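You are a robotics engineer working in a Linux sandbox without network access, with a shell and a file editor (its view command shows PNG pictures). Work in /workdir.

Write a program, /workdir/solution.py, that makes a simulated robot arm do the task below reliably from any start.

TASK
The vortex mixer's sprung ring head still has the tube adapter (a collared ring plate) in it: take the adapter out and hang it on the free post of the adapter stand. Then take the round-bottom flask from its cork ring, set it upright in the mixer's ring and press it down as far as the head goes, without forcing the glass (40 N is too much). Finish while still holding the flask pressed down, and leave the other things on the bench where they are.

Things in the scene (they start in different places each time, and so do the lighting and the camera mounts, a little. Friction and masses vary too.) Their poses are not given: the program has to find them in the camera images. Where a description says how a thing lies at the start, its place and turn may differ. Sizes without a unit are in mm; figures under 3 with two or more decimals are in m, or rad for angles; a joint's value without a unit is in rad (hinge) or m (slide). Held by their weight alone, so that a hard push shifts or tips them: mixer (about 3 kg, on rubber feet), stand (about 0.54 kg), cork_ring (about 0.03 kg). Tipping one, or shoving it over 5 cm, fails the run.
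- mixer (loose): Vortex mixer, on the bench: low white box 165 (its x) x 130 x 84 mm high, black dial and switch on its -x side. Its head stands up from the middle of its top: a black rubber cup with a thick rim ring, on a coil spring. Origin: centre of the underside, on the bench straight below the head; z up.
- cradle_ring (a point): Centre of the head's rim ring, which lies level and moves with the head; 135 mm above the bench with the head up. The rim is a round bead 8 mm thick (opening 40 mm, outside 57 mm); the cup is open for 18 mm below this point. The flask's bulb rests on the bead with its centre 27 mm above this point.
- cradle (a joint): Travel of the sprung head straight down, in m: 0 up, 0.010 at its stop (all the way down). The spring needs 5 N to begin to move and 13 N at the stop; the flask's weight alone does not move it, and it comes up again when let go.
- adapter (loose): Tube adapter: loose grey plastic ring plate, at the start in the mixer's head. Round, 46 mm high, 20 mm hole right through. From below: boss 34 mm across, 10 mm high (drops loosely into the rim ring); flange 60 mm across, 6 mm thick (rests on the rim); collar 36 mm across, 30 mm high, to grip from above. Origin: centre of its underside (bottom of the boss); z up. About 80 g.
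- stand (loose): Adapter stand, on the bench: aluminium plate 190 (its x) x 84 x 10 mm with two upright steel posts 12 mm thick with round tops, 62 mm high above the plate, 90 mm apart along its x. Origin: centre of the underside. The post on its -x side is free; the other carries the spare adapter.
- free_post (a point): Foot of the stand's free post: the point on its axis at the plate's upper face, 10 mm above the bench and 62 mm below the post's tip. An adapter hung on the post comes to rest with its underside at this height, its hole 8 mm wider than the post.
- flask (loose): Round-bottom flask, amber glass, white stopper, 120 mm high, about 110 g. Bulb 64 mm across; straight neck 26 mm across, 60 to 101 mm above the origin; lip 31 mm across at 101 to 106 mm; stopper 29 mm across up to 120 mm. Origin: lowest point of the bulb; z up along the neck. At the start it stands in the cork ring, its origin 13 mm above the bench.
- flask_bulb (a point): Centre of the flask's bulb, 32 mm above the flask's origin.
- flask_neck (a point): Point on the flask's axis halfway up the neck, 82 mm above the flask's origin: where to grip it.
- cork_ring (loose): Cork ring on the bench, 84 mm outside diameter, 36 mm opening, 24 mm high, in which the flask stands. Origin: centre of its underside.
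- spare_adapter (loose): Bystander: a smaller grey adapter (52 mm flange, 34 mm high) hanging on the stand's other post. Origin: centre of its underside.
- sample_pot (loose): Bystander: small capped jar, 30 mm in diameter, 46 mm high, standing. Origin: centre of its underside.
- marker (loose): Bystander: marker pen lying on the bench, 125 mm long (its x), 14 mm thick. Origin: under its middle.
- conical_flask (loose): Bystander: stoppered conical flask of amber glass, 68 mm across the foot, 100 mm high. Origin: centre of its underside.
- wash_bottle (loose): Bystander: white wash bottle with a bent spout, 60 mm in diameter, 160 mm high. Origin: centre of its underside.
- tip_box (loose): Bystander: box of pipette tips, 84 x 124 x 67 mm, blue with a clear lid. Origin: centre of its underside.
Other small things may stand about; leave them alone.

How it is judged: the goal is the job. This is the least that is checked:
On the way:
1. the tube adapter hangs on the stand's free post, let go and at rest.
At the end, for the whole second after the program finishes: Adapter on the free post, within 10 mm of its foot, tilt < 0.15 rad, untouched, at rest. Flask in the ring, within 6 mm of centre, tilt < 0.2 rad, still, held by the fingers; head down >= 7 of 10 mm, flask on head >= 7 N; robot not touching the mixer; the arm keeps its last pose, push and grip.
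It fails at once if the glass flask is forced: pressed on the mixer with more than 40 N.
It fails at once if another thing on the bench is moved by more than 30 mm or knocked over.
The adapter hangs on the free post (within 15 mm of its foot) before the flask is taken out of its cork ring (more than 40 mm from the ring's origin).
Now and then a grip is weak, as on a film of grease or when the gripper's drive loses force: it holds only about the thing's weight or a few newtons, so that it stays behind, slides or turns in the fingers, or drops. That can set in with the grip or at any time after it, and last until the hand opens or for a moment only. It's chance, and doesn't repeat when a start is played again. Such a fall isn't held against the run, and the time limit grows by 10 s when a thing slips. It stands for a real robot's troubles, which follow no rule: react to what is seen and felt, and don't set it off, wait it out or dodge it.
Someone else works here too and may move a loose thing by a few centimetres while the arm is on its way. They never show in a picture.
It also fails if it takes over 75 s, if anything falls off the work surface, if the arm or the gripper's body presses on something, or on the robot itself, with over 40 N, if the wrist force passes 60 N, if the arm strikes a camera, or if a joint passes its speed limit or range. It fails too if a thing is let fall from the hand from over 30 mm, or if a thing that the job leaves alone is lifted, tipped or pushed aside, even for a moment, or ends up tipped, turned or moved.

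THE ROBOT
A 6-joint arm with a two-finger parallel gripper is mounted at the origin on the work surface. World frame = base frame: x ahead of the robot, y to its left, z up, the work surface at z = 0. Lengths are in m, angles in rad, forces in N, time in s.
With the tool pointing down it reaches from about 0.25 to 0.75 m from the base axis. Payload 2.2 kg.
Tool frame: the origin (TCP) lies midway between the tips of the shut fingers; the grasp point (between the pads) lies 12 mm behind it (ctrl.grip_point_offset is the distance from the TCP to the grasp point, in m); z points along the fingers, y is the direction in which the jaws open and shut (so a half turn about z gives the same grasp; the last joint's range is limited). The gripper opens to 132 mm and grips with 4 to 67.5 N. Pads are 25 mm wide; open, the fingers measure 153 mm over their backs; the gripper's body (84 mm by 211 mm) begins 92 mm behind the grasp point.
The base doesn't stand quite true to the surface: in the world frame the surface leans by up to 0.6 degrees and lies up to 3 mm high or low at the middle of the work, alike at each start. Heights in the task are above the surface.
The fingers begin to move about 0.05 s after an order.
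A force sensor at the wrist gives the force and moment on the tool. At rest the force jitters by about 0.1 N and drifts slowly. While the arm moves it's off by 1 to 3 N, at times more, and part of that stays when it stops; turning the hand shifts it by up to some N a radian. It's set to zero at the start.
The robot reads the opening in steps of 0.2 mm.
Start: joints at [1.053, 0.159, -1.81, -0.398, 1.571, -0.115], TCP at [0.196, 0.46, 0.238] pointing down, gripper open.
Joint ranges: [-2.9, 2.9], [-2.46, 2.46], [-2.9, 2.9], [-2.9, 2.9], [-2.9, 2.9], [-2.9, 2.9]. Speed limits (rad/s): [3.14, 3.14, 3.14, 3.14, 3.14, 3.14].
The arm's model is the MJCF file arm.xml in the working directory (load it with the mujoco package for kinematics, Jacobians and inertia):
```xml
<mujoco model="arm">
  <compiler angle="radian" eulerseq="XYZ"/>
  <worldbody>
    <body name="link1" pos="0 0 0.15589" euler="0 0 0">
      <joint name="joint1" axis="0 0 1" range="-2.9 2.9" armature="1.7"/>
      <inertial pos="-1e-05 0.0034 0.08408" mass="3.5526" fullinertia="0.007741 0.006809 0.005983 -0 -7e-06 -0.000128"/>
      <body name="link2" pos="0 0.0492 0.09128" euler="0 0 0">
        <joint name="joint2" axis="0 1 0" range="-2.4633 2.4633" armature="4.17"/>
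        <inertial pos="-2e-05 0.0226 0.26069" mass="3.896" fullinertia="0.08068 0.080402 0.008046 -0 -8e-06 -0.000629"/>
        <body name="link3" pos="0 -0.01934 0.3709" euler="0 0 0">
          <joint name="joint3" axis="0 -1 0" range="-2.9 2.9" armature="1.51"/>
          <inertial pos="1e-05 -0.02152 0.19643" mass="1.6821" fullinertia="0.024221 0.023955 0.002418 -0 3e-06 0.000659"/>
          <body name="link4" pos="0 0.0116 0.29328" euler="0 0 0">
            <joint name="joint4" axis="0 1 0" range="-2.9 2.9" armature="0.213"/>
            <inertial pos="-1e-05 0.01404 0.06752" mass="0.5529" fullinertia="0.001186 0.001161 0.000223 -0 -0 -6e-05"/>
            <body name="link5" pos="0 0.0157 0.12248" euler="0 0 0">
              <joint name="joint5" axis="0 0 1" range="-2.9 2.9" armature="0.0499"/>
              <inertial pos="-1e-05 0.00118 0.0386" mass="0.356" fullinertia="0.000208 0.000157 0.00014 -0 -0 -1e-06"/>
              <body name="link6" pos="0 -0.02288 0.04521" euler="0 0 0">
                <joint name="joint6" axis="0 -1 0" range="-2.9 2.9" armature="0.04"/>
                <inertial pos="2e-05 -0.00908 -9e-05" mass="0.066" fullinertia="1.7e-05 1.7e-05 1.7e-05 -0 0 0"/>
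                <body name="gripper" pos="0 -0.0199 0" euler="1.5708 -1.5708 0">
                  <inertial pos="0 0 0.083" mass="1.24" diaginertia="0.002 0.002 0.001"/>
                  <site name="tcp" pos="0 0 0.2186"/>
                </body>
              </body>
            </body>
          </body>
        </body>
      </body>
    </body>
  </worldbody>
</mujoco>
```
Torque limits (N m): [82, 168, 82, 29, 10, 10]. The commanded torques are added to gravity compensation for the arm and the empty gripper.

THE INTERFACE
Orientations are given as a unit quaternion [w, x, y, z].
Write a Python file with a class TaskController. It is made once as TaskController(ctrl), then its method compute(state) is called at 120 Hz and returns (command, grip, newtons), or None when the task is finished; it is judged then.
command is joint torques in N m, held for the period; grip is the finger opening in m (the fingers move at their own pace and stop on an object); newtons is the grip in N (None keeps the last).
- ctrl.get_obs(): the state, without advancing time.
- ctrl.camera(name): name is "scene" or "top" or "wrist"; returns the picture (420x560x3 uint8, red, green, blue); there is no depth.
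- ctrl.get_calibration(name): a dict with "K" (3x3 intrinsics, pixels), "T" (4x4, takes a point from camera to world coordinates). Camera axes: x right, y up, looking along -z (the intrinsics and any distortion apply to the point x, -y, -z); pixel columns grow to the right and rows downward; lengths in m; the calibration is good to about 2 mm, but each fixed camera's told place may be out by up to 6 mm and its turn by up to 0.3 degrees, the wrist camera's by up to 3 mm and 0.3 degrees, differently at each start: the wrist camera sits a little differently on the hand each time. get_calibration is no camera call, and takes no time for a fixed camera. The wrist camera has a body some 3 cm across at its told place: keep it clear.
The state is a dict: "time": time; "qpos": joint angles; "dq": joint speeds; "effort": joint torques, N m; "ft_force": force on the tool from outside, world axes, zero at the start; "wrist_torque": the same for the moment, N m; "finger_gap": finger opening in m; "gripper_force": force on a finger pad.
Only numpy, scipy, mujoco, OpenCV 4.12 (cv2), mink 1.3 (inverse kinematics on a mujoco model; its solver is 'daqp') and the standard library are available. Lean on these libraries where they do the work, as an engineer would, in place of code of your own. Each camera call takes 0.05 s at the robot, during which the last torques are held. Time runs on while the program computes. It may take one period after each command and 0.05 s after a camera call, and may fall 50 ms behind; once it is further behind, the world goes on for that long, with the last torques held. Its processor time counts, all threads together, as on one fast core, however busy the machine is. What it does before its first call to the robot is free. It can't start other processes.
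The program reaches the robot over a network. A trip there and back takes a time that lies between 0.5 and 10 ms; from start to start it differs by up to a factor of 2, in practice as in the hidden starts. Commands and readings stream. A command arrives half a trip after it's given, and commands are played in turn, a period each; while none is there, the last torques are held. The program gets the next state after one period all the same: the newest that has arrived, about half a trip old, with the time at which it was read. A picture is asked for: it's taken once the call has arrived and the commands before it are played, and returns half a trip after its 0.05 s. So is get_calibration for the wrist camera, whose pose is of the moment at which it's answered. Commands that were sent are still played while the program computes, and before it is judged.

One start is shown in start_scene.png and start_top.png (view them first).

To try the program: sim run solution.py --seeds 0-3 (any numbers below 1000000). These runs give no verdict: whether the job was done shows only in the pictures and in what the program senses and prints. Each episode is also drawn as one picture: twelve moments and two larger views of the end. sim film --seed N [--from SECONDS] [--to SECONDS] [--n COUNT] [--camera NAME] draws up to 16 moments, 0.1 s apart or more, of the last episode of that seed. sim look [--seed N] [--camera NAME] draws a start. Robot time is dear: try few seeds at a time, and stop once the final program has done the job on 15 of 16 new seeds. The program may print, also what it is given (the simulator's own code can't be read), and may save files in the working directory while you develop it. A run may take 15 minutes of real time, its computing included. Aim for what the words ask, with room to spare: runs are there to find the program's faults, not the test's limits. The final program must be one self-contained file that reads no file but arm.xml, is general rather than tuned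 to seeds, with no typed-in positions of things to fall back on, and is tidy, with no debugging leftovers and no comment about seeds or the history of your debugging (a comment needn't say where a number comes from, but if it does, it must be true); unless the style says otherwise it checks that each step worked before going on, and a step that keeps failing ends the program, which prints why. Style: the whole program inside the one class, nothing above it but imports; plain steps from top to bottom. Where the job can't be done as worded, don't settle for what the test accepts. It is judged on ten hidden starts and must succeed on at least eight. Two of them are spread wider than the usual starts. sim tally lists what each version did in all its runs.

View /workdir/start_scene.png

View /workdir/start_top.png

```bash
cd /workdir; ls -la; cat arm.xml; sim --help; nproc; python -V
```

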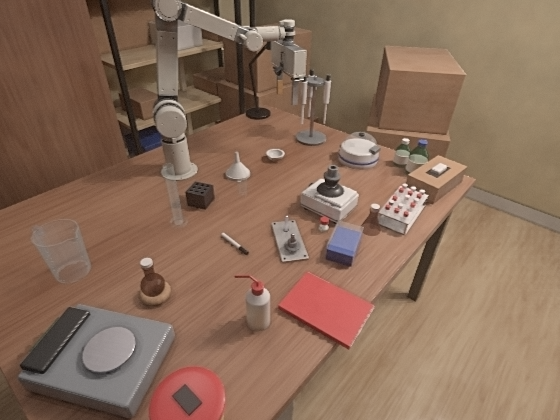

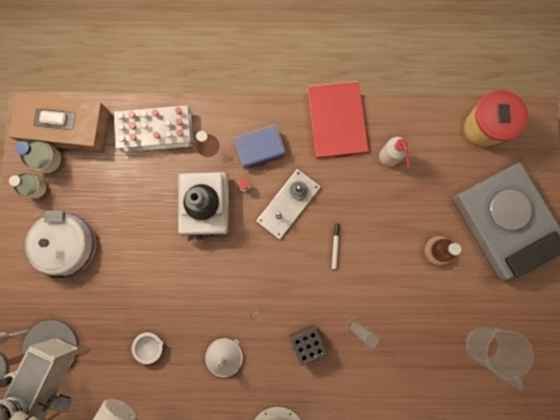

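```text
total 624
drwxr-xr-x  3 agent agent   4096 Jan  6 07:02 .
drwxr-xr-x 23 root  root    4096 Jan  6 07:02 ..
-rw-r--r--  1 agent agent   2059 Jan  1  1970 arm.xml
drwxr-xr-x  2 agent agent   4096 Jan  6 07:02 pics
-rw-r--r--  1 agent agent 319024 Jan  1  1970 start_scene.png
-rw-r--r--  1 agent agent 300791 Jan  1  1970 start_top.png
<mujoco model="arm">
  <compiler angle="radian" eulerseq="XYZ"/>
  <worldbody>
    <body name="link1" pos="0 0 0.15589" euler="0 0 0">
      <joint name="joint1" axis="0 0 1" range="-2.9 2.9" armature="1.7"/>
      <inertial pos="-1e-05 0.0034 0.08408" mass="3.5526" fullinertia="0.007741 0.006809 0.005983 -0 -7e-06 -0.000128"/>
      <body name="link2" pos="0 0.0492 0.09128" euler="0 0 0">
        <joint name="joint2" axis="0 1 0" range="-2.4633 2.4633" armature="4.17"/>
        <inertial pos="-2e-05 0.0226 0.26069" mass="3.896" fullinertia="0.08068 0.080402 0.008046 -0 -8e-06 -0.000629"/>
        <body name="link3" pos="0 -0.01934 0.3709" euler="0 0 0">
          <joint name="joint3" axis="0 -1 0" range="-2.9 2.9" armature="1.51"/>
          <inertial pos="1e-05 -0.02152 0.19643" mass="1.6821" fullinertia="0.024221 0.023955 0.002418 -0 3e-06 0.000659"/>
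          <body name="link4" pos="0 0.0116 0.29328" euler="0 0 0">
            <joint name="joint4" axis="0 1 0" range="-2.9 2.9" armature="0.213"/>
            <inertial pos="-1e-05 0.01404 0.06752" mass="0.5529" fullinertia="0.001186 0.001161 0.000223 -0 -0 -6e-05"/>
            <body name="link5" pos="0 0.0157 0.12248" euler="0 0 0">
              <joint name="joint5" axis="0 0 1" range="-2.9 2.9" armature="0.0499"/>
              <inertial pos="-1e-05 0.00118 0.0386" mass="0.356" fullinertia="0.000208 0.000157 0.00014 -0 -0 -1e-06"/>
              <body name="link6" pos="0 -0.02288 0.04521" euler="0 0 0">
                <joint name="joint6" axis="0 -1 0" range="-2.9 2.9" armature="0.04"/>
                <inertial pos="2e-05 -0.00908 -9e-05" mass="0.066" fullinertia="1.7e-05 1.7e-05 1.7e-05 -0 0 0"/>
                <body name="gripper" pos="0 -0.0199 0" euler="1.5708 -1.5708 0">
                  <inertial pos="0 0 0.083" mass="1.24" diaginertia="0.002 0.002 0.001"/>
                  <site name="tcp" pos="0 0 0.2186"/>
                </body>
              </body>
            </body>
          </body>
        </body>
      </body>
    </body>
  </worldbody>
</mujoco>usage: sim [-h] {run,look,film,tally} ...

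positional arguments:
  {run,look,film,tally}

options:
  -h, --help            show this help message and exit
4
Python 3.13.15
```

```bash
cd /workdir; for c in run look film tally; do sim $c --help; done; ls pics; python -c "import matplotlib; print(matplotlib.__version__)"; pip list 2>/dev/null
```

```bash
cd /workdir; time sim look --seed 1; sim look --seed 1 --camera wrist; ls pics
```

```text
usage: sim run [-h] [--seeds SEEDS] [--film] program

positional arguments:
  program

options:
  -h, --help     show this help message and exit
  --seeds SEEDS
  --film
usage: sim look [-h] [--seed SEED] [--camera CAMERA]

options:
  -h, --help       show this help message and exit
  --seed SEED
  --camera CAMERA
usage: sim film [-h] [--seed SEED] [--from START] [--to STOP] [--n N]
                [--camera CAMERA]

options:
  -h, --help       show this help message and exit
  --seed SEED
  --from START
  --to STOP
  --n N
  --camera CAMERA
usage: sim tally [-h] [program]

positional arguments:
  program

options:
  -h, --help  show this help message and exit
Traceback (most recent call last):
  File "<string>", line 1, in <module>
    import matplotlib; print(matplotlib.__version__)
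    ^^^^^^^^^^^^^^^^^
ModuleNotFoundError: No module named 'matplotlib'
```

```text
picture: /workdir/pics/look_1.png
picture: /workdir/pics/look_2.png
look_1.png
look_2.png

real	0m3.856s
user	0m0.032s
sys	0m0.008s
```

View /workdir/pics/look_1.png

View /workdir/pics/look_2.png

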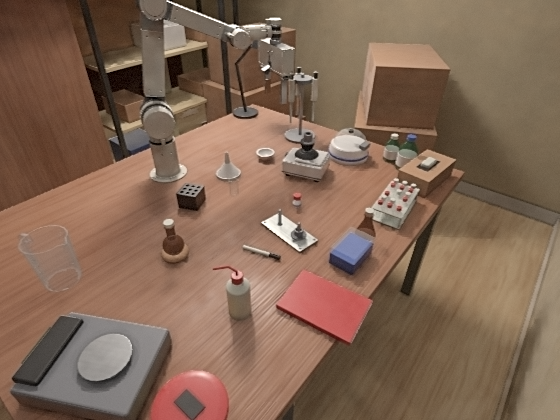

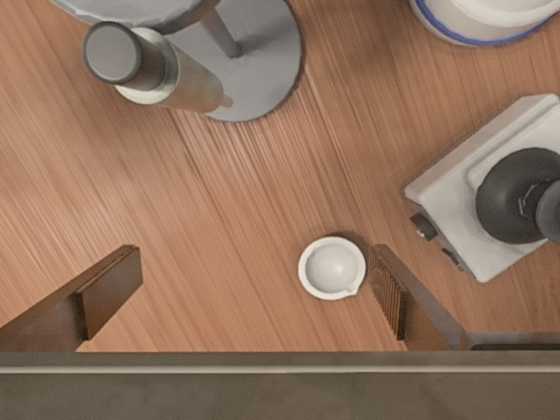

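```bash
cd /workdir; mkdir -p data; cat > cap.py <<'E'
import numpy as np, cv2, pickle, os, time
class TaskController:
    def __init__(s, ctrl):
        s.c=ctrl
        print([a for a in dir(ctrl) if not a.startswith('_')], ctrl.grip_point_offset)
    def compute(s, st):
        d={'st':st}
        for n in ('top','scene','wrist'):
            d[n]=(s.c.camera(n), s.c.get_calibration(n))
            print(n,d[n][1])
        print(st, s.c.get_obs())
        pickle.dump(d,open('/workdir/data/cap_%d.pkl'%(time.time_ns()),'wb'))
        return None
E
time sim run cap.py --seeds 0-1; ls data pics
```

```bash
cd /workdir; mkdir -p looks; for s in $(seq 2 25); do f=$(sim look --seed $s --camera top | awk '{print $2}'); mv $f looks/top_$s.png; done; python -c "
import cv2,numpy as np
for k in range(2):
  im=[cv2.imread(f'looks/top_{s}.png') for s in range(2+12*k,14+12*k)]
  cv2.imwrite(f'm{k}.png',np.vstack([np.hstack(im[i*3:i*3+3]) for i in range(4)]))
"
```

```text
seed 0: ran (1.46 s)
  peaks (forces smoothed over 0.04 s; joint_speed as a share of its limit): {'wrist_N': 0.18, 'joint_speed': 0.0}
  printed:
    ['IKError', 'camera', 'get_calibration', 'get_obs', 'grip_point_offset'] 0.0115
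    top {'K': array([[463.99623551,   0.        , 280.26652532],
           [  0.        , 463.99623551, 211.28341559],
           [  0.        ,   0.        ,   1.        ]]), 'T': array([[-7.31824765e-03,  9.90674975e-01, -1.36049757e-01,
             4.31192976e-01],
           [-9.99973158e-01, -7.20164950e-03,  1.34919218e-03,
            -2.59533952e-02],
           [ 3.56828263e-04,  1.36055979e-01,  9.90701087e-01,
             1.28921727e+00],
           [ 0.00000000e+00,  0.00000000e+00,  0.00000000e+00,
             1.00000000e+00]])}
    scene {'K': array([[361.08150907,   0.        , 276.17818911],
           [  0.        , 361.08150907, 208.39605784],
           [  0.        ,   0.        ,   1.        ]]), 'T': array([[ 0.76696634, -0.40111486,  0.50086875,  1.15678657],
           [ 0.64168592,  0.4810628 , -0.59734224, -0.69844402],
           [-0.00134647,  0.77954182,  0.62634874,  0.81917949],
           [ 0.        ,  0.        ,  0.        ,  1.        ]])}
    wrist {'K': array([[360.05348775,   0.        , 287.33667417],
           [  0.        , 360.05348775, 216.22550386],
           [  0.        ,   0.        ,   1.        ]]), 'T': array([[ 9.20457201e-01,  3.79010658e-01,  9.54434998e-02,
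             2.42080896e-01],
           [-3.90843364e-01,  8.92635511e-01,  2.24595879e-01,
             5.23914718e-01],
           [-7.20254127e-05, -2.44034353e-01,  9.69766585e-01,
             4.35065429e-01],
           [ 0.00000000e+00,  0.00000000e+00,  0.00000000e+00,
             1.00000000e+00]])}
    {'time': 0.0, 'qpos': array([ 1.05339582,  0.15944368, -1.81060221, -0.39706442,  1.57080498,
           -0.11463119]), 'dq': array([ 0.00181706, -0.00105062, -0.00366822, -0.00152076, -0.00302505,
           -0.00011691]), 'effort': array([-8.30712064e-02, -1.56101946e+01,  1.17670370e+01, -3.01967276e+00,
           -9.61220198e-03,  1.82291433e-03]), 'ft_force': array([0., 0., 0.]), 'wrist_torque': array([-2.99880770e-05, -4.21941824e-04,  2.55236997e-04]), 'gripper_force': 0.0, 'finger_gap': 0.13231400000000001} {'time': 0.1583, 'qpos': array([ 1.05339476,  0.15946054, -1.81063629, -0.39705308,  1.57079423,
           -0.11458607]), 'dq': array([-0.00238423, -0.00212333,  0.00070459, -0.00068059,  0.00202293,
           -0.00054059]), 'effort': array([-8.79525968e-02, -1.57245523e+01,  1.19235203e+01, -3.06427175e+00,
           -1.49111923e-02, -1.14237497e-04]), 'ft_force': array([-0.18284559,  0.03456429, -0.36133803]), 'wrist_torque': array([-0.01227587,  0.00301859,  0.00433955]), 'gripper_force': 0.0, 'finger_gap': 0.13231400000000001}
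seed 1: ran (1.46 s)
  peaks (forces smoothed over 0.04 s; joint_speed as a share of its limit): {'wrist_N': 0.18, 'joint_speed': 0.0}
  printed:
    ['IKError', 'camera', 'get_calibration', 'get_obs', 'grip_point_offset'] 0.0115
    top {'K': array([[463.99623551,   0.        , 280.26652532],
           [  0.        , 463.99623551, 211.28341559],
           [  0.        ,   0.        ,   1.        ]]), 'T': array([[-0.01999615,  0.98930876, -0.14445872,  0.41379583],
           [-0.99978634, -0.02054298, -0.0022946 , -0.01540981],
           [-0.00523768,  0.14438197,  0.98950817,  1.31038116],
           [ 0.        ,  0.        ,  0.        ,  1.        ]])}
    scene {'K': array([[361.08150907,   0.        , 276.17818911],
           [  0.        , 361.08150907, 208.39605784],
           [  0.        ,   0.        ,   1.        ]]), 'T': array([[ 0.77582539, -0.38028729,  0.50346455,  1.15938197],
           [ 0.63092973,  0.46157699, -0.62359791, -0.71980512],
           [ 0.00475871,  0.80145384,  0.59803771,  0.78076169],
           [ 0.        ,  0.        ,  0.        ,  1.        ]])}
    wrist {'K': array([[360.05348775,   0.        , 287.33667417],
           [  0.        , 360.05348775, 216.22550386],
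           [  0.        ,   0.        ,   1.        ]]), 'T': array([[ 9.20457201e-01,  3.79010658e-01,  9.54434998e-02,
             2.42078396e-01],
           [-3.90843364e-01,  8.92635511e-01,  2.24595879e-01,
             5.23916101e-01],
           [-7.20254127e-05, -2.44034353e-01,  9.69766585e-01,
             4.35065035e-01],
           [ 0.00000000e+00,  0.00000000e+00,  0.00000000e+00,
             1.00000000e+00]])}
    {'time': 0.0, 'qpos': array([ 1.05341028,  0.15945693, -1.81062237, -0.39707881,  1.57080906,
           -0.11459295]), 'dq': array([-0.00068191,  0.00071098, -0.00313523, -0.00016716,  0.00392882,
            0.00303622]), 'effort': array([-8.20794989e-02, -1.56161915e+01,  1.17693004e+01, -3.01899361e+00,
           -4.55868105e-03,  4.25232659e-03]), 'ft_force': array([0., 0., 0.]), 'wrist_torque': array([0.00489055, 0.00326018, 0.00184281]), 'gripper_force': 0.0, 'finger_gap': 0.13231400000000001} {'time': 0.1583, 'qpos': array([ 1.05340804,  0.15945851, -1.81063536, -0.39705963,  1.57079532,
           -0.11461949]), 'dq': array([-0.00103219, -0.00205354, -0.00157684, -0.00289901, -0.00058457,
            0.00127037]), 'effort': array([-9.36552303e-02, -1.57224930e+01,  1.19146834e+01, -3.05716577e+00,
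           -6.87506638e-03, -4.59034823e-03]), 'ft_force': array([-0.02850142,  0.10580911, -0.25281557]), 'wrist_torque': array([-0.01233518,  0.00644458, -0.00399198]), 'gripper_force': 0.0, 'finger_gap': 0.13231400000000001}
2 run
data:
cap_1799219011982859547.pkl
cap_1799219012927793423.pkl

pics:
look_1.png
look_2.png

real	0m7.077s
user	0m0.038s
sys	0m0.004s
```

View /workdir/m0.png

View /workdir/m1.png

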